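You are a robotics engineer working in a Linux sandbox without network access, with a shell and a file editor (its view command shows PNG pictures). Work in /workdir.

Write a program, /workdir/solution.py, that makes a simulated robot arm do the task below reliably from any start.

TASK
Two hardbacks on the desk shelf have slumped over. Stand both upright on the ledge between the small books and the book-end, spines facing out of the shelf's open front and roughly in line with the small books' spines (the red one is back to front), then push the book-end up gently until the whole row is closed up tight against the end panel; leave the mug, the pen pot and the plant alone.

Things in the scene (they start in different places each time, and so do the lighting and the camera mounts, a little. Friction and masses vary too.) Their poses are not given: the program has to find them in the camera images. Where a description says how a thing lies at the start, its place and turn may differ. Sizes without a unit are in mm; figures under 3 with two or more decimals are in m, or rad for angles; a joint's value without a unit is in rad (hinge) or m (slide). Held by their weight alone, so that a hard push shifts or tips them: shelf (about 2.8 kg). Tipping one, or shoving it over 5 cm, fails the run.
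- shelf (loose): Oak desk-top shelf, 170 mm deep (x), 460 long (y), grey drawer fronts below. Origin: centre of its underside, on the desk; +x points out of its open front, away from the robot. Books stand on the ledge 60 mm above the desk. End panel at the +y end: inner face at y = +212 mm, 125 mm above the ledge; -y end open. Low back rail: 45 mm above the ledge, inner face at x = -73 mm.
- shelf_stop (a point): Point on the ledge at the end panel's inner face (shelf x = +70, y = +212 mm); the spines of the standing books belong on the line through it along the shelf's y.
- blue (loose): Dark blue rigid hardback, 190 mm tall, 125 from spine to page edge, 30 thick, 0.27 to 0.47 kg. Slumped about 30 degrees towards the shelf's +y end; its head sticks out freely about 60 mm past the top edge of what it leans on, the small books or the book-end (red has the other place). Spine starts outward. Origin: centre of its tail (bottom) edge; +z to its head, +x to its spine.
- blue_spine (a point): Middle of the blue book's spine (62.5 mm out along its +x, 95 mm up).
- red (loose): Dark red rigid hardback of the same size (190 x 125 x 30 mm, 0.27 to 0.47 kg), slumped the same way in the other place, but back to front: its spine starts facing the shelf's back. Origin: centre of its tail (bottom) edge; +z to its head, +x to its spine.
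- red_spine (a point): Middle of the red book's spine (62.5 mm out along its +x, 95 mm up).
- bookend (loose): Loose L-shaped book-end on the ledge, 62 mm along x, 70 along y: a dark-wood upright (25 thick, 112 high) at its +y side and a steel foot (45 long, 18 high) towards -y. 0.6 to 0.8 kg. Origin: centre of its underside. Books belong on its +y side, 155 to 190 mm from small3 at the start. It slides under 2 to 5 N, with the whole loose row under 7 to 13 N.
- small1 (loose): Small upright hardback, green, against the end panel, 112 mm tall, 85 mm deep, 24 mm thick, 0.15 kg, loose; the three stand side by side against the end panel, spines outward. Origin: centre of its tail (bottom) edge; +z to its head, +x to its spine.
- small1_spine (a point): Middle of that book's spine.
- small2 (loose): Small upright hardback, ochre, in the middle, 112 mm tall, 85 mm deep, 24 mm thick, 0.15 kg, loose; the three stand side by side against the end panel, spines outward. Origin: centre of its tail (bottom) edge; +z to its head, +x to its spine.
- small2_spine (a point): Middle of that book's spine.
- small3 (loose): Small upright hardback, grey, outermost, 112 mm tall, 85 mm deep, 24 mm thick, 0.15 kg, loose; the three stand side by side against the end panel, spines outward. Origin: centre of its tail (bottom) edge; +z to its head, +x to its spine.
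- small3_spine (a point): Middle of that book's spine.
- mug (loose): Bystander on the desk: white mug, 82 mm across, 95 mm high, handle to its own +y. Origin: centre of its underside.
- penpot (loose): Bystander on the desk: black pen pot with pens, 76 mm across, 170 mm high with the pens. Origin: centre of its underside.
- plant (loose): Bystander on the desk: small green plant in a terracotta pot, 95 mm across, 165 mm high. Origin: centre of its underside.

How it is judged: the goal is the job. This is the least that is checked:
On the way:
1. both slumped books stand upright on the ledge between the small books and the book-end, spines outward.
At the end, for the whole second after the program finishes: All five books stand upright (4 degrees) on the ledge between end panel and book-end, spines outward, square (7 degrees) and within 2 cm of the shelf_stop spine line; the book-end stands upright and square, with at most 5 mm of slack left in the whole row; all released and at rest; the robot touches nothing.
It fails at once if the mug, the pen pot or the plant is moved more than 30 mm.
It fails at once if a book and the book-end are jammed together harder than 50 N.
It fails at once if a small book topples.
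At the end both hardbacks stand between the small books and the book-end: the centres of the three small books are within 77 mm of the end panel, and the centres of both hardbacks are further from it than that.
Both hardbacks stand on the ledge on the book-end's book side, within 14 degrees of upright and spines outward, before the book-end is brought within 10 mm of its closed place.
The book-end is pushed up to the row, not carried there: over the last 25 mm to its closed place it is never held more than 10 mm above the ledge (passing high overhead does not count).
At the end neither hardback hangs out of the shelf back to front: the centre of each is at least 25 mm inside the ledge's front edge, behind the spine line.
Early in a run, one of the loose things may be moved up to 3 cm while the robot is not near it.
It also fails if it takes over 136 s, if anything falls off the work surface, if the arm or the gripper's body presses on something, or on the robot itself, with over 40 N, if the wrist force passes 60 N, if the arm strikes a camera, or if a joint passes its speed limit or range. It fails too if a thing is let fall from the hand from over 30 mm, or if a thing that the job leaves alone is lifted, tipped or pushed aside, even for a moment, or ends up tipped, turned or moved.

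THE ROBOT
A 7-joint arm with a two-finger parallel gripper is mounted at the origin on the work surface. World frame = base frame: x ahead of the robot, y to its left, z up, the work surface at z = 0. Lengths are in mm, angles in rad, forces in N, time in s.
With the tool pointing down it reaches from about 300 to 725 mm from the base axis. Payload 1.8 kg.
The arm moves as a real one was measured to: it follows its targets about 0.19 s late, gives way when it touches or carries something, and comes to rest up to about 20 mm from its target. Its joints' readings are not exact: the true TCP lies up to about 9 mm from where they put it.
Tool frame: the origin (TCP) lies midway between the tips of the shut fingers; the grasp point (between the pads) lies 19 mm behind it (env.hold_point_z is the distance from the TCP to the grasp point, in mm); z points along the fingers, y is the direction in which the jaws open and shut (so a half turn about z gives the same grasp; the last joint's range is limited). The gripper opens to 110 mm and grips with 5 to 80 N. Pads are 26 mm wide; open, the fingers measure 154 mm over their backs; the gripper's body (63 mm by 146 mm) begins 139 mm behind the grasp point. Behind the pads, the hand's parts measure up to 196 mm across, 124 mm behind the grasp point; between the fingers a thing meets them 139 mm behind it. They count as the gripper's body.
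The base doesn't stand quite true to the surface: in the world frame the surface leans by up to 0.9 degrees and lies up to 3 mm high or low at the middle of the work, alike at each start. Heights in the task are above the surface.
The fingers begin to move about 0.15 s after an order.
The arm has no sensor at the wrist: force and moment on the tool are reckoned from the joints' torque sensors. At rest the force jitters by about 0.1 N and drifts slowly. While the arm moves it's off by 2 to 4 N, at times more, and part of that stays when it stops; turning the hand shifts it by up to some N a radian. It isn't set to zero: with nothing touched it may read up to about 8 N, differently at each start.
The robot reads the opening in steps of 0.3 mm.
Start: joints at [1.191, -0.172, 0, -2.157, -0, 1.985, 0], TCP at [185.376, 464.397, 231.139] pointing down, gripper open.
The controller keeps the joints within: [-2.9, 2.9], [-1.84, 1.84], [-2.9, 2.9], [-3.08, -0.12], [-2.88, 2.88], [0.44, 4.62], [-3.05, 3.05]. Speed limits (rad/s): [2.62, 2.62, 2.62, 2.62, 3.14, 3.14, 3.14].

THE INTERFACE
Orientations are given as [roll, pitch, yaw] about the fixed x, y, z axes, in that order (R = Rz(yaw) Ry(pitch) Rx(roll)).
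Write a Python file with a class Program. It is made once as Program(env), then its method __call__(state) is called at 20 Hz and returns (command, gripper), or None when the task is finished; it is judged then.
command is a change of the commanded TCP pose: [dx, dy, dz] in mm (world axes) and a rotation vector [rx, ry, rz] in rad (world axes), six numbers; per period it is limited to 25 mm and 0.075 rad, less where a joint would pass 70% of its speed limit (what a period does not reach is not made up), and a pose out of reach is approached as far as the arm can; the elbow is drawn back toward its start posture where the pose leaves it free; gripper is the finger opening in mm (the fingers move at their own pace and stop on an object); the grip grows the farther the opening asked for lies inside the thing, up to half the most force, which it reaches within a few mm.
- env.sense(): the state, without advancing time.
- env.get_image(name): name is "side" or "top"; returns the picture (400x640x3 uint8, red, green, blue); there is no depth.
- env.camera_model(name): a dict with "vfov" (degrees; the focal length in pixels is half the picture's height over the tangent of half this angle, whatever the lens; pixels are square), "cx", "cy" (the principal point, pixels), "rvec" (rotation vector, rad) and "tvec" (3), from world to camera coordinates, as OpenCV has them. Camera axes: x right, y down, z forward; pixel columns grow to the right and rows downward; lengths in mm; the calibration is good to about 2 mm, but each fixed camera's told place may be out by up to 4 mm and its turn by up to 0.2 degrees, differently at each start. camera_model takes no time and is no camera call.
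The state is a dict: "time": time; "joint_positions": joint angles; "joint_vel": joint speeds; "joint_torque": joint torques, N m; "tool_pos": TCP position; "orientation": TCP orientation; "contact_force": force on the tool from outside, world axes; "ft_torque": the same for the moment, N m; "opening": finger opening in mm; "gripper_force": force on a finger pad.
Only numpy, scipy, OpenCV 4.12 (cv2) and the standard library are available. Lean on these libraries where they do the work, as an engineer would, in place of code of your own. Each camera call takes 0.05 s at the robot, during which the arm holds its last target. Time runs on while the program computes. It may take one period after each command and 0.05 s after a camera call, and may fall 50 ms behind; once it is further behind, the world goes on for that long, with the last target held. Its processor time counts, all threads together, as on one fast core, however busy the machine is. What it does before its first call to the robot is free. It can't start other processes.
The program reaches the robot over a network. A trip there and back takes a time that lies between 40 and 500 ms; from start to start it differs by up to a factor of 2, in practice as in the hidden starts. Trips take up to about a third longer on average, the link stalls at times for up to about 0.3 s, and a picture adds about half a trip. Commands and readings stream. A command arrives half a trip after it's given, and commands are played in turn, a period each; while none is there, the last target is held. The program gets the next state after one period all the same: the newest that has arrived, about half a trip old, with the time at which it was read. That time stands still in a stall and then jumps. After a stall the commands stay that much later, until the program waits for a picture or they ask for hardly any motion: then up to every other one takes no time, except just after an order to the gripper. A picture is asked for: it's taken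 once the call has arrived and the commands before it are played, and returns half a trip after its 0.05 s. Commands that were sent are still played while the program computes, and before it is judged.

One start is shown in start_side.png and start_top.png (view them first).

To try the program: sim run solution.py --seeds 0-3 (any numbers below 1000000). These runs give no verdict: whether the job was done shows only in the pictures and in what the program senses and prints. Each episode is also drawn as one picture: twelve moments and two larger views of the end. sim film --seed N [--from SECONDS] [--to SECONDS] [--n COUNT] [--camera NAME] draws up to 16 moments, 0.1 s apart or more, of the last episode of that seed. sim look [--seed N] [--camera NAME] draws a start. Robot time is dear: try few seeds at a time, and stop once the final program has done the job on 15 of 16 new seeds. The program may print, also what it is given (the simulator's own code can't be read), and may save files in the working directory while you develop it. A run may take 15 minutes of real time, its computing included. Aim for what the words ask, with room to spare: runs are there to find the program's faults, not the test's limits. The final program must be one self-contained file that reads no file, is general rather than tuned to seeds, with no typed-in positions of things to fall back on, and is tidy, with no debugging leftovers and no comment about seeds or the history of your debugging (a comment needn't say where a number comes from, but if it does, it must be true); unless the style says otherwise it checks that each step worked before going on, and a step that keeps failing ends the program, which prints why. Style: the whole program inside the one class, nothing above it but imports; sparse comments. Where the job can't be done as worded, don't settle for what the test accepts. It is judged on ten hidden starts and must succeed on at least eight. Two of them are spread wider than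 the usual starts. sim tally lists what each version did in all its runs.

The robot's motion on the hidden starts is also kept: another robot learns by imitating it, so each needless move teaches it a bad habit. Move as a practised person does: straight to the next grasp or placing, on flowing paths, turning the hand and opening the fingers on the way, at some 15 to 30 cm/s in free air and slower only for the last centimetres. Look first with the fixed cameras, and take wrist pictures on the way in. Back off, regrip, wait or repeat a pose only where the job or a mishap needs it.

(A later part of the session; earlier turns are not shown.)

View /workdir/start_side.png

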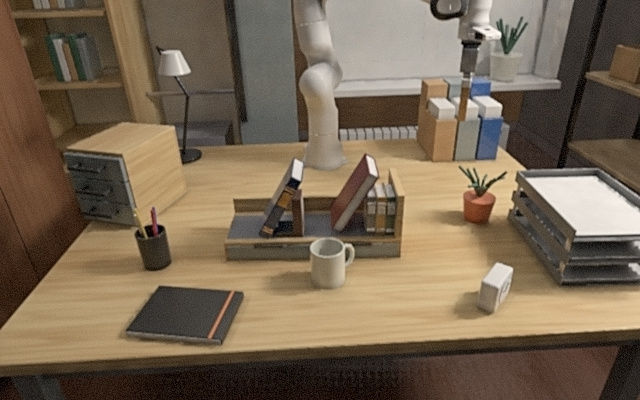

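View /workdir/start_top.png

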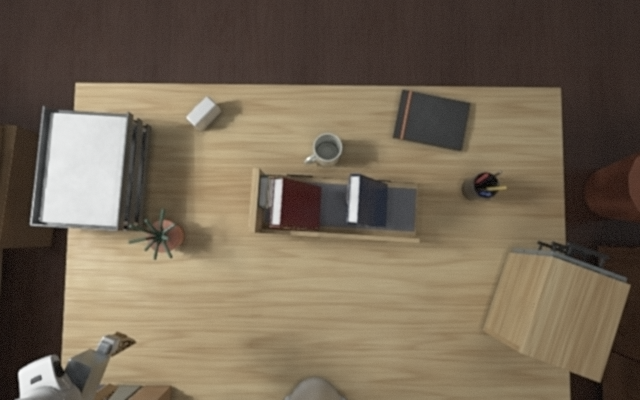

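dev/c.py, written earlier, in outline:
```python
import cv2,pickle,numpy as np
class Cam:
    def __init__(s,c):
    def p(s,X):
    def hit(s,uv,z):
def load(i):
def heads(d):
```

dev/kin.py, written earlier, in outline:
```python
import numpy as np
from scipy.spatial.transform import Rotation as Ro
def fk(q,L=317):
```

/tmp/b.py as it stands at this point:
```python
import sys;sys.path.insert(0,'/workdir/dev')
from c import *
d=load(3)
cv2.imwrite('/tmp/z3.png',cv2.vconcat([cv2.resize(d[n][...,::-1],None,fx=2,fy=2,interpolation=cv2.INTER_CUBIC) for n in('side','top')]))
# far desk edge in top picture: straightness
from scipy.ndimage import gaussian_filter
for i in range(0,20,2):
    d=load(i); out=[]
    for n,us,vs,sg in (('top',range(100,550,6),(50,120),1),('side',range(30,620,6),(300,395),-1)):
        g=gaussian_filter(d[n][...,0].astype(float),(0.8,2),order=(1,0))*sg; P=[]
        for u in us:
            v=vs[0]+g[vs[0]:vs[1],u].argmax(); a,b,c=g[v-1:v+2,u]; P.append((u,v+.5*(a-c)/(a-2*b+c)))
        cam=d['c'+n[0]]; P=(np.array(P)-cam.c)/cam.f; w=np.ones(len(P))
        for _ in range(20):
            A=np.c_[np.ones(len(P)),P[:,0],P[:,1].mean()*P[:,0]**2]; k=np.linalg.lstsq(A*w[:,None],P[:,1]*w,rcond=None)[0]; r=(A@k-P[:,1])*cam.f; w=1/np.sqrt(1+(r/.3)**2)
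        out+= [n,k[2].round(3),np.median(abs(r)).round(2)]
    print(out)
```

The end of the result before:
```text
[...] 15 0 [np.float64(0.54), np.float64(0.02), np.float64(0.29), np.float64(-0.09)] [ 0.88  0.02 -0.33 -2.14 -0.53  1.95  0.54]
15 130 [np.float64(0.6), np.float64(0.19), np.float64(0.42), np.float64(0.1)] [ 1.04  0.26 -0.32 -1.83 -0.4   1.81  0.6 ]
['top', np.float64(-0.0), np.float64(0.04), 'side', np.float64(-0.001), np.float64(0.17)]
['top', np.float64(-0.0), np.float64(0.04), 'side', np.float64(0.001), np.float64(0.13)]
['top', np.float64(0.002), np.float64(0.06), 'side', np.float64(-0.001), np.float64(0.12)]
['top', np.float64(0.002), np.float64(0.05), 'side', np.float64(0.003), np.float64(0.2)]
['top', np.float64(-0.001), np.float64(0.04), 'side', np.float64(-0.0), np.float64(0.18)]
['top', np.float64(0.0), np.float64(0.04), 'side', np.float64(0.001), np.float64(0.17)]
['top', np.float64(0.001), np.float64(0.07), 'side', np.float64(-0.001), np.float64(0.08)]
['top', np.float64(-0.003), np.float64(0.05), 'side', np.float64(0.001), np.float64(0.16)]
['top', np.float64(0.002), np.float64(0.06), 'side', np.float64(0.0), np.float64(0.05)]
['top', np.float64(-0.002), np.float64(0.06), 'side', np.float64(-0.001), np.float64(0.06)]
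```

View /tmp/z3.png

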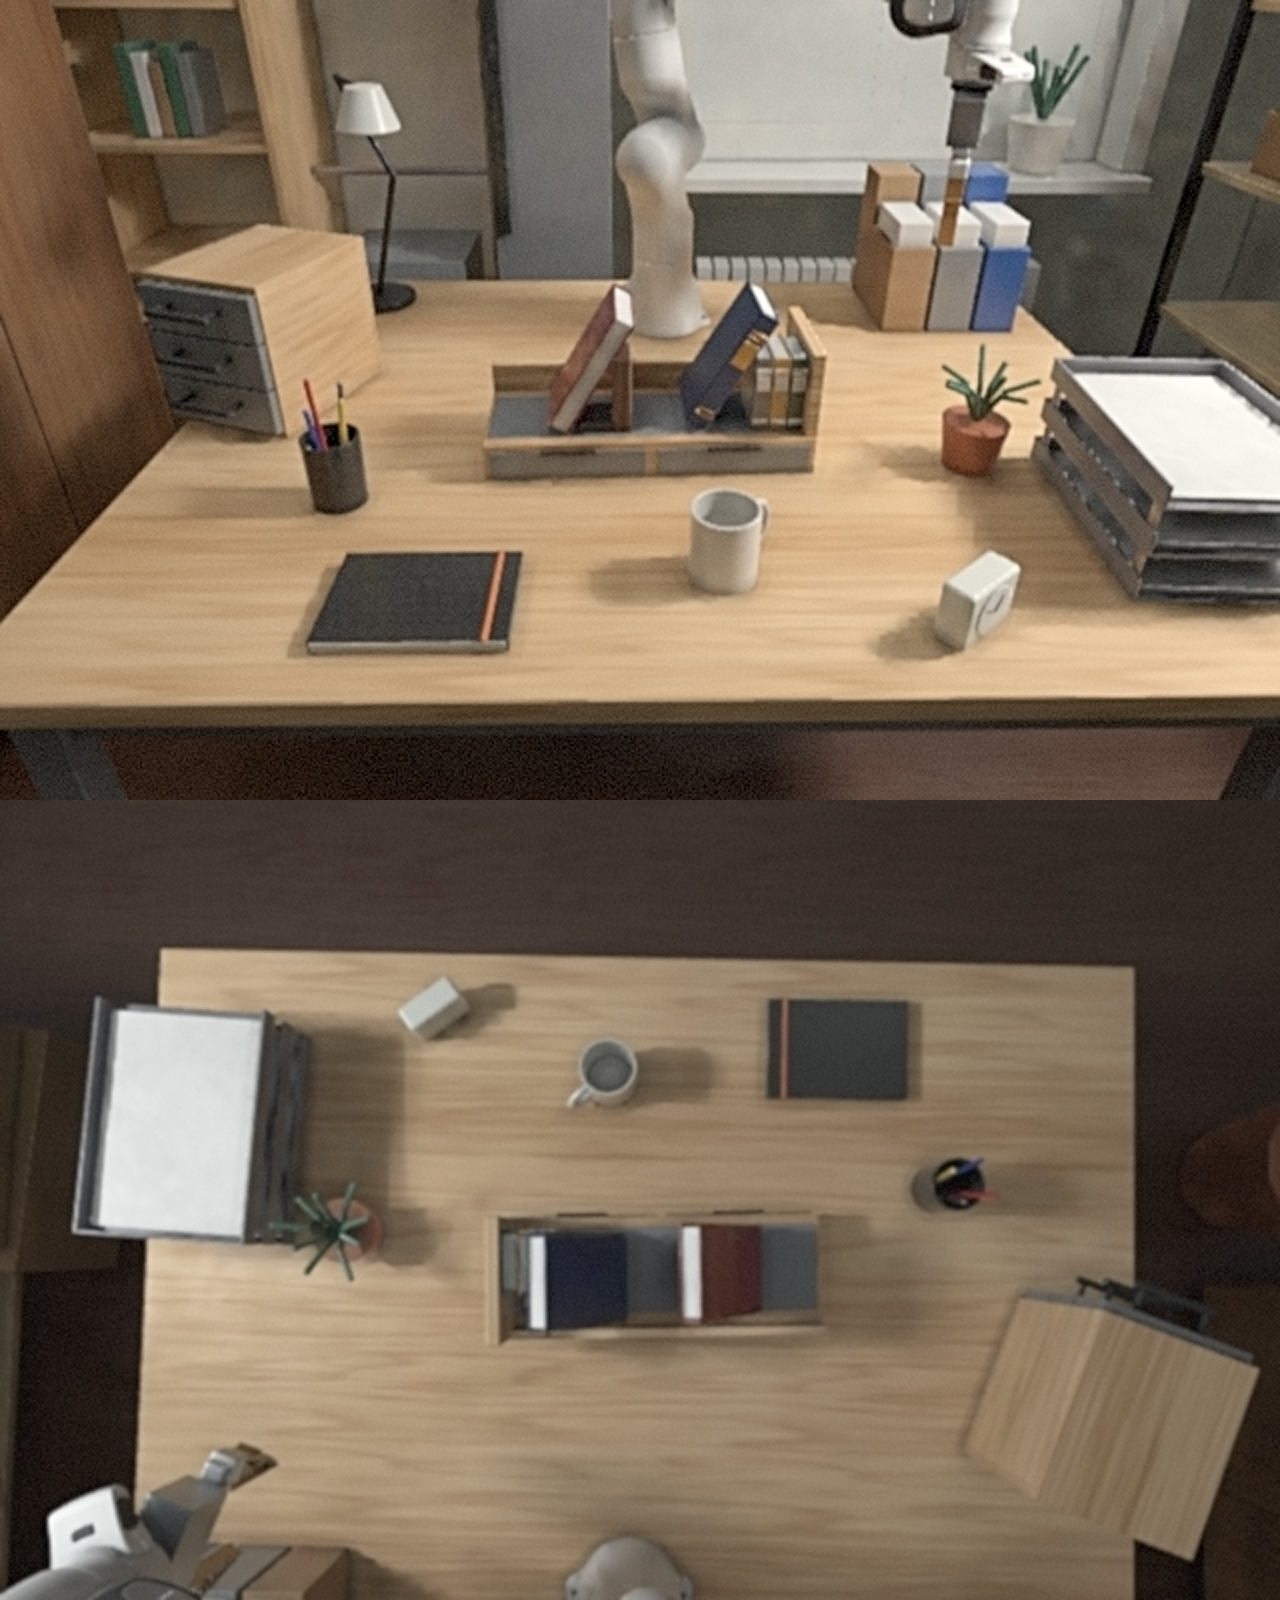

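```bash
cd /workdir; cat > dev/exp1.py <<'E'
import numpy as np, pickle, cv2
from scipy.spatial.transform import Rotation as Ro
exec(open('/workdir/dev/c.py').read())
class Program:
    def __init__(self, env):
        self.env=env; self.g=self.run(); self.log=[]; self.pics=[]; self.w=110
    def __call__(self, s):
        self.s=s
        r=next(self.g,None)
        if r is None: pickle.dump((self.log,self.pics),open('/workdir/data/exp.pkl','wb'))
        else: self.log.append((s,self.p.copy(),self.R.as_matrix(),self.w))
        return r
    def look(self):
        d={}
        for n in ('side','top'):
            d[n]=self.env.get_image(n); d['cam_'+n]=self.env.camera_model(n); d['s_'+n]=self.env.sense()
        self.pics.append(d); return d
    def move(self,p,R,T,up=0):
        p0,R0=self.p.copy(),self.R; rv=(R*R0.inv()).as_rotvec(); n=int(T*20)
        for i in range(1,n+1):
            t=i/n; u=t*t*(3-2*t); q=p0+(p-p0)*u+[0,0,up*np.sin(np.pi*u)]; Q=Ro.from_rotvec(rv*u)*R0
            c=np.r_[q-self.p,(Q*self.R.inv()).as_rotvec()]; self.p,self.R=q,Q
            yield c,self.w
    def wait(self,T):
        for _ in range(int(T*20)): yield np.zeros(6),self.w
    def run(self):
        self.p=self.s['tool_pos'].copy(); self.R=Ro.from_euler('xyz',self.s['orientation'])
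        d=self.look(); h=heads(dict(top=d['top'],ct=Cam(d['cam_top'])))
        Rs=Ro.from_euler('z',h[1]); D=Ro.from_euler('x',np.pi); Rt=Rs*Ro.from_euler('x',-30,degrees=True)*D
        a=np.r_[h[2],232]-Rt.apply([0,0,45]); b=np.r_[h[3],232]-Rt.apply([0,0,45])
        self.w=60
        yield from self.move(a,Rt,2.5,60); yield from self.wait(1.2); self.look()
        yield from self.move(a+Rt.apply([0,0,15]),Rt,.8); yield from self.wait(1)
        yield from self.move(self.p+[0,-5,0],Rt,.5); yield from self.wait(.8)
        yield from self.move(self.p+[5,0,0],Rt,.5); yield from self.wait(.8)
        self.w=30
        yield from self.move(a+[0,-50,60],Rs*D,1.2); yield from self.wait(1.2); self.look()
        self.w=0
        yield from self.move(self.p+[0,-50,0],Rs*Ro.from_euler('z',1.57)*D,1.8); yield from self.wait(1.2); self.look()
        self.w=60
        yield from self.move(b,Rt*Ro.from_euler('z',np.pi),2); yield from self.wait(1.2); self.look()
E
sim run dev/exp1.py --seeds 3; cp data/exp.pkl data/exp3.pkl
cat > /tmp/b.py <<'E'
import sys;sys.path.insert(0,'/workdir/dev')
from c import *
from kin import *
log,pics=pickle.load(open(sys.argv[1],'rb'))
for i,(s,p,R,w) in enumerate(log):
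    if i%3==0: print(i,round(s['time'],2),p.round(1),(s['tool_pos']-p).round(1),np.degrees((Ro.from_euler('xyz',s['orientation'])*Ro.from_matrix(R).inv()).as_rotvec()).round(1),s['contact_force'].round(1),round(s['opening']),s['joint_positions'].round(2))
R=[]
for d in pics[1:]:
    row=[]
    for n in('side','top'):
        cam=Cam(d['cam_'+n]); s=d['s_'+n]; Rt=Ro.from_euler('xyz',s['orientation']); uv=cam.p(s['tool_pos']); u,v=cam.p(s['tool_pos']-Rt.apply([0,0,60])).astype(int); v=max(v,55)
        im=cv2.resize(d[n][v-55:v+55,u-100:u+100,::-1],None,fx=4,fy=4,interpolation=cv2.INTER_CUBIC)
        cv2.circle(im,tuple(((uv-[u-100,v-55]+.5)*4).astype(int)),2,(0,255,0),-1); row.append(im)
    R.append(cv2.hconcat(row))
cv2.imwrite('/tmp/z3.png',cv2.vconcat(R))
E
python3 /tmp/b.py data/exp3.pkl
```

View /tmp/z3.png

```text
seed 3: ran (25.3 s, 0.09 s of it while the program computed)
  peaks (forces smoothed over 0.04 s; joint_speed as a share of its limit): {'wrist_N': 1.34, 'joint_speed': 0.44}
seed 3 drawn, picture: /workdir/pics/film_23_3.png
1 run
0 0.0 [185.3 462.9 229.9] [-0.3  0.4 -0.3] [0.  0.  0.1] [1.8 0.5 1.2] 110 [ 1.19 -0.17 -0.   -2.16  0.    1.99  0.  ]
3 1.46 [189.9 457.4 233.8] [-4.9  5.8 -4.2] [0.5 0.3 1.2] [1.7 0.5 1.2] 110 [ 1.19 -0.17 -0.   -2.16 -0.    1.99  0.  ]
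6 1.61 [199.4 446.2 241.9] [-14.5  17.1 -12.2] [1.4 1.  3.4] [1.8 0.4 1.4] 110 [ 1.19 -0.17 -0.   -2.16  0.    1.99 -0.  ]
9 1.74 [213.2 429.9 253.2] [-28.3  33.3 -23.6] [2.7 1.9 6.7] [1.8 0.4 1.2] 110 [ 1.19 -0.17 -0.   -2.16  0.    1.99 -0.  ]
12 1.9 [230.5 409.5 266.8] [-45.6  53.7 -37.1] [ 4.3  3.1 10.8] [1.6 0.3 1.3] 108 [ 1.19 -0.17 -0.   -2.16 -0.    1.99  0.  ]
15 2.02 [250.7 385.8 281. ] [-65.1  77.2 -51.3] [ 6.3  4.4 15.4] [1.4 0.6 0.8] 69 [ 1.19 -0.17 -0.   -2.16  0.    1.99  0.  ]
18 2.21 [272.9 359.6 294. ] [-80.1  96.3 -63. ] [ 7.8  5.7 18.8] [ 0.6  0.7 -0.9] 60 [ 1.18 -0.17 -0.   -2.16 -0.01  1.97  0.03]
21 2.35 [296.6 331.7 304.3] [-91.6 110.7 -65.6] [ 8.8  6.6 21.8] [ 1.   0.7 -0.6] 60 [ 1.16 -0.19 -0.01 -2.15 -0.03  1.93  0.06]
24 2.48 [321.  303.  310.3] [-102.2  123.8  -60.4] [10.   7.4 24.5] [ 1.8 -0.3 -1. ] 60 [ 1.15 -0.2  -0.02 -2.13 -0.05  1.89  0.09]
27 2.65 [345.3 274.3 311.7] [-104.   125.9  -43.6] [10.3  7.5 25.2] [ 0.9 -0.1 -0.3] 60 [ 1.11 -0.22 -0.02 -2.11 -0.09  1.82  0.15]
30 2.79 [369.  246.4 308.6] [-107.7  130.   -26.9] [10.8  7.7 26.2] [ 2.2 -1.   0.6] 60 [ 1.09 -0.24 -0.03 -2.08 -0.13  1.76  0.2 ]
33 2.94 [391.2 220.2 302.3] [-107.5  129.5   -9. ] [10.8  7.6 26.2] [ 1.5  0.  -0.3] 60 [ 1.05 -0.24 -0.04 -2.06 -0.17  1.71  0.25]
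36 3.08 [411.4 196.4 294.2] [-105.2  125.9    7.3] [10.7  7.3 25.7] [ 1.5  0.3 -0.2] 60 [ 1.02 -0.24 -0.05 -2.04 -0.2   1.67  0.3 ]
39 3.24 [428.7 176.  285.9] [-99.4 116.8  21. ] [10.4  6.8 24.4] [ 1.9 -1.4  0.4] 60 [ 0.97 -0.24 -0.06 -2.03 -0.24  1.63  0.35]
42 3.35 [442.5 159.8 278.8] [-100.2  116.6   29. ] [10.5  6.7 24.3] [ 1.  -0.2 -0.1] 60 [ 0.95 -0.23 -0.07 -2.02 -0.26  1.62  0.38]
45 3.54 [452.  148.5 273.6] [-82.9  95.7  30.1] [ 8.7  5.3 20. ] [ 1.2 -0.4  0.9] 60 [ 0.91 -0.21 -0.08 -2.01 -0.31  1.61  0.45]
48 3.67 [456.6 143.1 271.1] [-69.   79.3  26.5] [ 7.4  4.4 16.7] [ 0.9 -1.1 -0.1] 60 [ 0.87 -0.18 -0.1  -2.01 -0.34  1.61  0.49]
51 3.86 [457.  142.7 271. ] [-45.1  48.1  15.7] [ 4.8  3.1 10.6] [ 1.2 -0.3 -0.4] 60 [ 0.82 -0.13 -0.11 -1.99 -0.37  1.61  0.55]
54 3.99 [457.  142.7 271. ] [-31.7  30.    8.5] [3.2 2.4 7. ] [ 2.7 -0.6 -0.1] 60 [ 0.8  -0.1  -0.12 -1.98 -0.39  1.61  0.58]
57 4.15 [457.  142.7 271. ] [-19.4  13.6   1.6] [1.7 1.6 3.6] [ 1.9 -1.5  0. ] 60 [ 0.77 -0.06 -0.13 -1.97 -0.41  1.61  0.62]
60 4.28 [457.  142.7 271. ] [-12.1   4.7  -2.5] [0.9 1.2 1.6] [ 1.8 -1.   0.3] 60 [ 0.75 -0.04 -0.13 -1.96 -0.42  1.61  0.64]
63 4.42 [457.  142.7 271. ] [-7.9  0.4 -4.8] [0.5 1.  0.6] [ 0.9 -1.4  0.5] 60 [ 0.74 -0.03 -0.13 -1.95 -0.42  1.61  0.65]
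66 4.56 [457.  142.7 271. ] [-6.6  0.1 -5. ] [0.4 0.9 0.3] [ 0.6 -1.3  0.8] 60 [ 0.74 -0.02 -0.13 -1.95 -0.42  1.61  0.65]
69 4.76 [457.  142.7 271. ] [-5.9  0.6 -4.2] [0.5 0.7 0.2] [ 0.4 -0.8  0.8] 60 [ 0.74 -0.02 -0.13 -1.94 -0.42  1.61  0.65]
72 4.9 [457.  142.7 271. ] [-5.8  0.7 -4.1] [0.5 0.7 0.2] [ 0.2 -0.9  1. ] 60 [ 0.73 -0.02 -0.12 -1.94 -0.42  1.61  0.65]
75 6.45 [457.  142.4 270.4] [-5.8  0.8 -3.4] [0.5 0.7 0.2] [ 0.6 -0.7  1. ] 60 [ 0.71 -0.02 -0.1  -1.94 -0.42  1.61  0.65]
78 6.58 [457. 141. 268.] [-5.8  2.3 -0.9] [0.5 0.7 0.2] [ 0.8 -0.6  0.9] 60 [ 0.71 -0.02 -0.1  -1.94 -0.42  1.61  0.65]
81 6.76 [457.1 138.9 264.5] [-5.9  4.3  2.6] [0.5 0.7 0.2] [ 0.8 -0.5  0.9] 60 [ 0.71 -0.02 -0.1  -1.94 -0.42  1.61  0.65]
84 6.83 [457.2 136.9 261. ] [-6.   6.3  6. ] [0.5 0.7 0.2] [ 0.6 -0.6  1.1] 60 [ 0.71 -0.02 -0.1  -1.94 -0.42  1.61  0.65]
87 7.03 [457.2 135.5 258.5] [-6.   7.7  8.5] [0.5 0.7 0.2] [ 0.6 -0.7  0.8] 60 [ 0.71 -0.02 -0.09 -1.94 -0.42  1.61  0.65]
90 7.21 [457.2 135.2 258. ] [-5.9  7.5  9. ] [0.5 0.7 0.1] [ 1.  -0.5  1.1] 60 [ 0.7  -0.02 -0.09 -1.94 -0.42  1.61  0.65]
93 7.32 [457.2 135.2 258. ] [-5.7  6.6  8.5] [0.4 0.7 0. ] [ 0.7 -0.7  0.7] 60 [ 0.7  -0.02 -0.09 -1.94 -0.42  1.61  0.65]
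96 7.45 [457.2 135.2 258. ] [-5.6  5.   7.1] [ 0.3  0.9 -0.1] [ 0.6 -0.7  0.7] 60 [ 0.69 -0.02 -0.09 -1.94 -0.42  1.61  0.65]
99 7.67 [457.2 135.2 258. ] [-6.2  1.7  3.2] [ 0.1  1.2 -0.3] [ 1.8 -0.9  0.8] 60 [ 0.68 -0.02 -0.08 -1.95 -0.42  1.61  0.65]
102 7.8 [457.2 135.2 258. ] [-6.3  0.7  1.5] [ 0.1  1.2 -0.3] [ 1.8 -1.1  0.3] 60 [ 0.68 -0.02 -0.08 -1.96 -0.42  1.62  0.65]
105 7.95 [457.2 135.2 258. ] [-6.4  0.4  0.9] [ 0.   1.2 -0.3] [ 1.8 -0.9  0.4] 60 [ 0.68 -0.02 -0.08 -1.96 -0.42  1.62  0.65]
108 8.1 [457.2 135.2 258. ] [-6.4  0.6  0.9] [ 0.   1.2 -0.3] [ 1.9 -0.9  0.5] 60 [ 0.67 -0.02 -0.07 -1.96 -0.42  1.62  0.65]
111 8.28 [457.2 134.7 258. ] [-6.4  1.2  0.9] [ 0.   1.2 -0.3] [ 1.7 -1.   0.4] 60 [ 0.67 -0.02 -0.07 -1.96 -0.42  1.62  0.65]
114 8.42 [457.2 132.7 258. ] [-6.4  3.2  0.9] [ 0.   1.2 -0.3] [ 1.8 -1.1  0.3] 60 [ 0.66 -0.02 -0.07 -1.96 -0.42  1.62  0.65]
117 8.54 [457.2 130.7 258. ] [-6.3  5.1  0.9] [ 0.   1.2 -0.3] [ 1.7 -1.1  0.5] 60 [ 0.66 -0.02 -0.06 -1.96 -0.42  1.62  0.65]
120 8.72 [457.2 130.2 258. ] [-6.3  5.6  0.9] [ 0.   1.2 -0.3] [ 1.6 -0.9  0.4] 60 [ 0.66 -0.02 -0.06 -1.96 -0.42  1.62  0.65]
123 8.82 [457.2 130.2 258. ] [-6.3  5.6  0.9] [ 0.   1.2 -0.3] [ 1.9 -1.   0.2] 60 [ 0.66 -0.02 -0.06 -1.96 -0.42  1.62  0.65]
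126 8.97 [457.2 130.2 258. ] [-6.2  5.3  0.9] [ 0.   1.2 -0.3] [ 1.9 -0.8  0.2] 60 [ 0.65 -0.02 -0.06 -1.96 -0.42  1.62  0.65]
129 9.13 [457.2 130.2 258. ] [-5.6  3.7  0.5] [-0.   1.2 -0.5] [ 1.9 -0.8  0.2] 60 [ 0.65 -0.02 -0.06 -1.96 -0.43  1.62  0.65]
132 9.28 [457.2 130.2 258. ] [-5.1  1.9 -0. ] [-0.1  1.2 -0.6] [ 1.5 -0.9  0.4] 60 [ 0.64 -0.02 -0.05 -1.96 -0.43  1.62  0.65]
135 9.46 [457.2 130.2 258. ] [-5.   1.3 -0.4] [-0.1  1.2 -0.6] [ 1.1 -0.7  0.3] 60 [ 0.64 -0.02 -0.05 -1.96 -0.43  1.62  0.65]
138 9.61 [458.3 130.2 258. ] [-6.2  1.5 -0.4] [-0.1  1.2 -0.6] [ 1.2 -0.7  0.3] 60 [ 0.64 -0.02 -0.05 -1.96 -0.43  1.62  0.65]
141 9.74 [460.5 130.2 258. ] [-8.4  1.6 -0.3] [-0.1  1.2 -0.6] [ 1.3 -0.7  0.2] 60 [ 0.64 -0.02 -0.05 -1.96 -0.43  1.62  0.65]
144 9.9 [462.1 130.2 258. ] [-10.    1.6  -0.3] [-0.1  1.2 -0.6] [ 1.3 -0.7  0.5] 60 [ 0.63 -0.02 -0.04 -1.96 -0.43  1.62  0.65]
147 10.03 [462.2 130.2 258. ] [-10.1   1.6  -0.3] [-0.1  1.2 -0.6] [ 1.4 -0.7  0.5] 60 [ 0.63 -0.02 -0.04 -1.96 -0.43  1.62  0.65]
150 10.13 [462.2 130.2 258. ] [-10.1   1.5  -0.3] [-0.1  1.2 -0.6] [ 1.1 -0.7  0.6] 60 [ 0.63 -0.02 -0.04 -1.96 -0.43  1.62  0.65]
153 10.34 [462.2 130.2 258. ] [-9.4  1.3 -0.3] [-0.1  1.1 -0.6] [ 1.  -0.9  0.2] 60 [ 0.63 -0.02 -0.04 -1.96 -0.43  1.62  0.65]
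156 10.45 [462.2 130.2 258. ] [-8.7  0.9 -0.3] [-0.   1.  -0.7] [ 0.8 -0.6  0.2] 60 [ 0.63 -0.02 -0.04 -1.96 -0.43  1.63  0.65]
159 10.67 [462.2 130.2 258. ] [-7.7  0.1 -0.3] [ 0.   0.9 -0.7] [ 1.  -0.8  0.1] 60 [ 0.62 -0.02 -0.04 -1.96 -0.43  1.63  0.65]
162 10.82 [462.2 130.  258.4] [-7.6  0.3 -0.6] [-0.1  0.9 -0.7] [ 1.1 -0.6  0.2] 60 [ 0.62 -0.02 -0.04 -1.96 -0.43  1.63  0.65]
165 10.97 [461.8 127.4 263.4] [-7.3  3.  -5.7] [-2.2  0.9 -0.7] [ 1.  -0.6  0.1] 60 [ 0.62 -0.02 -0.03 -1.96 -0.43  1.63  0.65]
168 11.08 [461.1 122.5 273. ] [ -6.6   8.  -15.3] [-6.1  0.7 -0.7] [ 1.1 -0.5  0. ] 60 [ 0.62 -0.02 -0.03 -1.96 -0.43  1.63  0.65]
171 11.23 [460.3 116.1 285.4] [ -5.7  14.4 -27.7] [-11.3   0.6  -0.6] [ 0.9 -0.8  0.1] 60 [ 0.62 -0.02 -0.03 -1.96 -0.43  1.63  0.65]
174 11.42 [459.3 109.1 299. ] [ -4.7  21.3 -41.3] [-16.8   0.4  -0.6] [ 0.9 -0.6  0. ] 60 [ 0.62 -0.02 -0.03 -1.96 -0.43  1.63  0.65]
177 11.57 [458.3 102.4 312. ] [ -1.9  27.5 -54.4] [-22.    0.1  -0.7] [ 0.3  0.1 -0.6] 36 [ 0.61 -0.02 -0.03 -1.96 -0.43  1.63  0.65]
180 11.71 [457.6  96.9 322.8] [  3.4  30.4 -62. ] [-25.3  -0.3  -0.7] [ 0.8  0.3 -0.9] 30 [ 0.6  -0.03 -0.03 -1.96 -0.42  1.64  0.64]
183 11.83 [457.1  93.4 329.5] [  6.6  30.5 -61. ] [-25.2  -0.1  -0.7] [ 1.3 -0.2 -1.2] 30 [ 0.57 -0.06 -0.04 -1.96 -0.39  1.66  0.59]
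186 12.02 [457.   92.7 331. ] [  7.9  20.9 -44. ] [-19.6   0.3  -0.9] [ 1.6 -0.5 -0.1] 30 [ 0.54 -0.13 -0.08 -1.97 -0.31  1.68  0.5 ]
189 12.18 [457.   92.7 331. ] [  6.   10.3 -26.8] [-13.6   0.5  -1. ] [ 2.9 -1.1  0.7] 30 [ 0.5  -0.19 -0.12 -1.99 -0.24  1.69  0.41]
192 12.29 [457.   92.7 331. ] [  3.8   3.6 -15.9] [-9.5  0.6 -1. ] [ 2.4 -1.5  0.5] 30 [ 0.48 -0.23 -0.15 -2.   -0.19  1.7   0.35]
195 12.46 [457.   92.7 331. ] [ 0.9 -3.4 -4.6] [-4.7  0.7 -0.9] [ 1.5 -1.9  0.1] 30 [ 0.46 -0.27 -0.18 -2.   -0.12  1.7   0.28]
198 12.61 [457.   92.7 331. ] [-0.6 -6.5  0.7] [-2.2  0.8 -0.9] [ 2.1 -1.1 -0.6] 30 [ 0.44 -0.29 -0.2  -2.01 -0.09  1.7   0.24]
201 12.74 [457.   92.7 331. ] [-1.2 -6.2  1.2] [-1.5  0.8 -0.8] [ 1.8 -1.  -0.7] 30 [ 0.43 -0.29 -0.2  -2.01 -0.08  1.7   0.23]
204 12.88 [457.   92.7 331. ] [-1.7 -4.5 -0.1] [-1.3  0.9 -0.7] [ 1.3 -0.4 -0.5] 30 [ 0.43 -0.29 -0.19 -2.01 -0.07  1.7   0.23]
207 13.05 [457.   92.7 331. ] [-2.3 -3.4 -0.8] [-1.3  1.  -0.6] [ 1.6 -0.5 -0.8] 30 [ 0.42 -0.29 -0.18 -2.01 -0.07  1.71  0.23]
210 13.2 [457.   92.6 331. ] [-2.4 -3.3 -0.6] [-1.2  0.9 -0.8] [ 1.6 -0.6 -0.6] 30 [ 0.41 -0.29 -0.18 -2.01 -0.07  1.71  0.23]
213 14.79 [457.  91. 331.] [-2.7 -1.9 -0.3] [-1.2  0.9 -3.7] [ 1.5 -0.1 -0.8] 30 [ 0.37 -0.29 -0.14 -2.02 -0.06  1.71  0.22]
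216 14.93 [457.   87.8 331. ] [-2.7  1.3 -0.3] [-1.3  0.8 -9.5] [ 1.6 -0.3 -0.7] 30 [ 0.37 -0.29 -0.14 -2.02 -0.06  1.71  0.22]
219 14.93 [457.   83.3 331. ] [-2.7  5.8 -0.3] [ -1.3   0.7 -17.6] [ 1.6 -0.3 -0.7] 30 [ 0.37 -0.29 -0.14 -2.02 -0.06  1.71  0.22]
222 15.24 [457.   77.8 331. ] [-2.7 11.2 -0.3] [ -1.4   0.6 -27.2] [ 1.4 -0.3 -0.4] 29 [ 0.37 -0.29 -0.14 -2.02 -0.06  1.71  0.22]
225 15.42 [457.   71.8 331. ] [-2.7 16.9 -0.4] [ -1.4   0.5 -37.5] [ 1.7 -0.5 -0.5] 1 [ 0.36 -0.29 -0.14 -2.02 -0.06  1.71  0.21]
228 15.56 [457.   65.6 331. ] [-2.7 22.7 -0.4] [ -1.5   0.4 -47.5] [ 1.9 -0.8 -0.6] 1 [ 0.36 -0.29 -0.14 -2.02 -0.06  1.71  0.19]
231 15.68 [457.   59.5 331. ] [-2.5 27.9 -0.5] [ -1.6   0.3 -55.7] [ 2.7 -0.2  0.3] 1 [ 0.36 -0.29 -0.14 -2.02 -0.06  1.71  0.13]
234 15.83 [457.   53.8 331. ] [-2.3 31.3 -0.7] [ -1.6   0.3 -59.4] [ 2.9 -1.2  0.7] 1 [ 0.36 -0.29 -0.14 -2.02 -0.06  1.71  0.02]
237 16.02 [457.  49. 331.] [-1.6 31.7 -1.1] [ -1.5   0.4 -57.8] [ 1.5 -0.8 -0.4] 1 [ 0.35 -0.29 -0.14 -2.02 -0.06  1.71 -0.17]
240 16.15 [457.   45.3 331. ] [-0.9 30.3 -1.5] [ -1.3   0.6 -55.6] [ 1.4 -0.7  0.1] 1 [ 0.35 -0.29 -0.16 -2.02 -0.06  1.71 -0.34]
243 16.32 [457.   43.1 331. ] [-0.2 24.9 -1.7] [ -1.    0.9 -47.1] [ 2.2 -0.3 -0. ] 1 [ 0.35 -0.29 -0.17 -2.02 -0.06  1.71 -0.57]
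246 16.43 [457.   42.7 331. ] [-0.1 20.8 -1.7] [ -0.8   1.1 -40. ] [ 1.4 -0.2  0.5] 1 [ 0.35 -0.29 -0.18 -2.02 -0.06  1.71 -0.72]
249 16.59 [457.   42.7 331. ] [-0.1 15.2 -1.6] [ -0.4   1.3 -28.8] [ 1.2  0.8 -0.9] 1 [ 0.36 -0.3  -0.2  -2.02 -0.06  1.71 -0.93]
252 16.76 [457.   42.7 331. ] [-0.3 10.6 -1.6] [  0.    1.3 -18.2] [ 0.4 -0.1 -0.3] 1 [ 0.36 -0.3  -0.21 -2.02 -0.06  1.71 -1.12]
255 16.93 [457.   42.7 331. ] [-0.4  6.9 -1.7] [ 0.3  1.4 -9.6] [0.8 1.1 0.2] 1 [ 0.36 -0.3  -0.22 -2.03 -0.06  1.71 -1.28]
258 17.02 [457.   42.7 331. ] [-0.5  5.5 -1.8] [ 0.4  1.4 -5.8] [1.6 0.6 0.3] 1 [ 0.36 -0.3  -0.22 -2.03 -0.06  1.71 -1.35]
261 17.18 [457.   42.7 331. ] [-0.6  5.  -1.8] [ 0.5  1.4 -2.4] [2.  1.5 0.4] 1 [ 0.36 -0.31 -0.23 -2.03 -0.06  1.71 -1.41]
264 17.35 [457.   42.7 331. ] [-0.7  4.9 -2. ] [ 0.5  1.4 -1.2] [2.  1.5 0.9] 1 [ 0.36 -0.31 -0.23 -2.03 -0.06  1.71 -1.43]
267 17.52 [457.   42.7 331. ] [-0.7  3.8 -2. ] [ 0.4  1.4 -0.9] [1.8 1.4 0.3] 1 [ 0.35 -0.31 -0.22 -2.03 -0.06  1.71 -1.44]
270 17.68 [457.   42.5 330.9] [-0.8  2.9 -1.8] [ 0.3  1.3 -1. ] [1.8 1.1 0.8] 1 [ 0.34 -0.31 -0.21 -2.03 -0.06  1.71 -1.44]
273 19.36 [457.4  40.1 329.3] [-1.6  1.1  0.2] [ 0.1  0.6 -3.1] [2.6 0.3 0.7] 1 [ 0.28 -0.31 -0.16 -2.03 -0.06  1.71 -1.45]
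276 19.51 [458.2  35.3 326.1] [-2.4  6.   3.4] [ 1.3 -0.7 -7.8] [2.7 0.2 0.7] 1 [ 0.28 -0.31 -0.16 -2.03 -0.06  1.71 -1.45]
279 19.63 [459.4  28.4 321.6] [-3.6 12.9  7.9] [  3.1  -2.4 -14.4] [2.7 0.4 0.7] 1 [ 0.28 -0.31 -0.16 -2.03 -0.06  1.71 -1.45]
282 19.77 [460.9  20.  316.1] [-5.  21.3 13.4] [  5.2  -4.6 -22.4] [2.8 0.4 0.7] 1 [ 0.28 -0.31 -0.16 -2.03 -0.06  1.71 -1.46]
285 19.96 [462.5  10.5 309.9] [-6.8 30.6 19.4] [  7.7  -6.9 -29.9] [2.3 1.2 1.1] 51 [ 0.28 -0.31 -0.16 -2.03 -0.06  1.71 -1.48]
288 20.1 [4.642e+02 3.000e-01 3.032e+02] [-8.6 40.7 24.6] [ 10.4  -9.  -36.9] [1.6 0.3 0.6] 60 [ 0.28 -0.3  -0.15 -2.03 -0.06  1.71 -1.53]
291 20.25 [466.   -9.9 296.5] [-10.   48.4  25.8] [ 12.5 -10.5 -41.7] [ 0.3 -0.5  0.4] 60 [ 0.27 -0.29 -0.15 -2.03 -0.07  1.71 -1.62]
294 20.32 [467.7 -19.9 290. ] [-11.5  55.2  28.5] [ 14.3 -12.1 -48. ] [-0.4  0.6  0.1] 60 [ 0.27 -0.28 -0.15 -2.03 -0.08  1.7  -1.67]
297 20.55 [469.3 -29.1 283.9] [-11.1  52.9  24.4] [ 13.8 -11.7 -46.2] [1.4 0.2 0.2] 60 [ 0.27 -0.23 -0.13 -2.01 -0.13  1.69 -1.84]
300 20.71 [470.6 -37.1 278.7] [-10.2  50.5  23.1] [ 13.3 -11.4 -44.7] [0.4 0.  0.7] 60 [ 0.27 -0.21 -0.12 -2.   -0.18  1.68 -1.98]
303 20.83 [471.7 -43.3 274.6] [-9.1 47.9 21.7] [ 12.8 -10.9 -42.8] [ 0.5  0.5 -0.8] 60 [ 0.27 -0.19 -0.11 -2.   -0.22  1.67 -2.09]
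306 21.01 [472.4 -47.4 271.9] [-6.3 39.4 18.6] [ 10.5  -8.8 -35.6] [ 1.4  0.9 -0.3] 60 [ 0.27 -0.16 -0.09 -2.   -0.29  1.67 -2.26]
309 21.17 [472.7 -48.9 271. ] [-7.7 29.4 14.7] [  7.6  -5.9 -27.6] [ 0.1 -0.5  0.3] 60 [ 0.28 -0.16 -0.07 -2.02 -0.35  1.67 -2.4 ]
312 21.31 [472.7 -48.9 271. ] [-7.1 20.6  9.5] [  5.2  -3.4 -19.8] [0.6 0.2 0.8] 60 [ 0.28 -0.16 -0.06 -2.05 -0.4   1.69 -2.51]
315 21.46 [472.7 -48.9 271. ] [-4.1 13.   2.7] [  3.   -1.2 -12.6] [ 0.8 -0.4  0.1] 60 [ 0.28 -0.16 -0.05 -2.08 -0.45  1.72 -2.61]
318 21.61 [472.7 -48.9 271. ] [-2.6  7.1 -2.6] [ 1.5  0.4 -7.1] [-0.5 -0.7 -0.4] 60 [ 0.28 -0.17 -0.05 -2.11 -0.48  1.75 -2.68]
321 21.76 [472.7 -48.9 271. ] [-3.   3.8 -5. ] [ 0.6  1.3 -3.6] [ 0.2 -0.2  0.3] 60 [ 0.28 -0.18 -0.04 -2.14 -0.5   1.76 -2.73]
324 21.92 [472.7 -48.9 271. ] [-4.2  3.4 -5.1] [ 0.3  1.6 -2.2] [ 0.4 -0.2  0.7] 60 [ 0.28 -0.19 -0.04 -2.15 -0.51  1.77 -2.75]
327 22.06 [472.7 -48.9 271. ] [-4.6  4.2 -4.4] [ 0.3  1.6 -1.8] [0.4 0.  0.4] 60 [ 0.28 -0.19 -0.04 -2.16 -0.51  1.77 -2.75]
330 22.2 [472.7 -48.9 271. ] [-4.6  4.5 -4.1] [ 0.3  1.6 -1.6] [0.3 0.  0.4] 60 [ 0.28 -0.19 -0.03 -2.16 -0.51  1.77 -2.75]
333 22.35 [472.7 -48.9 271. ] [-4.4  4.2 -4.1] [ 0.2  1.6 -1.6] [ 0.4 -0.1  0.7] 60 [ 0.27 -0.19 -0.03 -2.16 -0.51  1.77 -2.75]
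```

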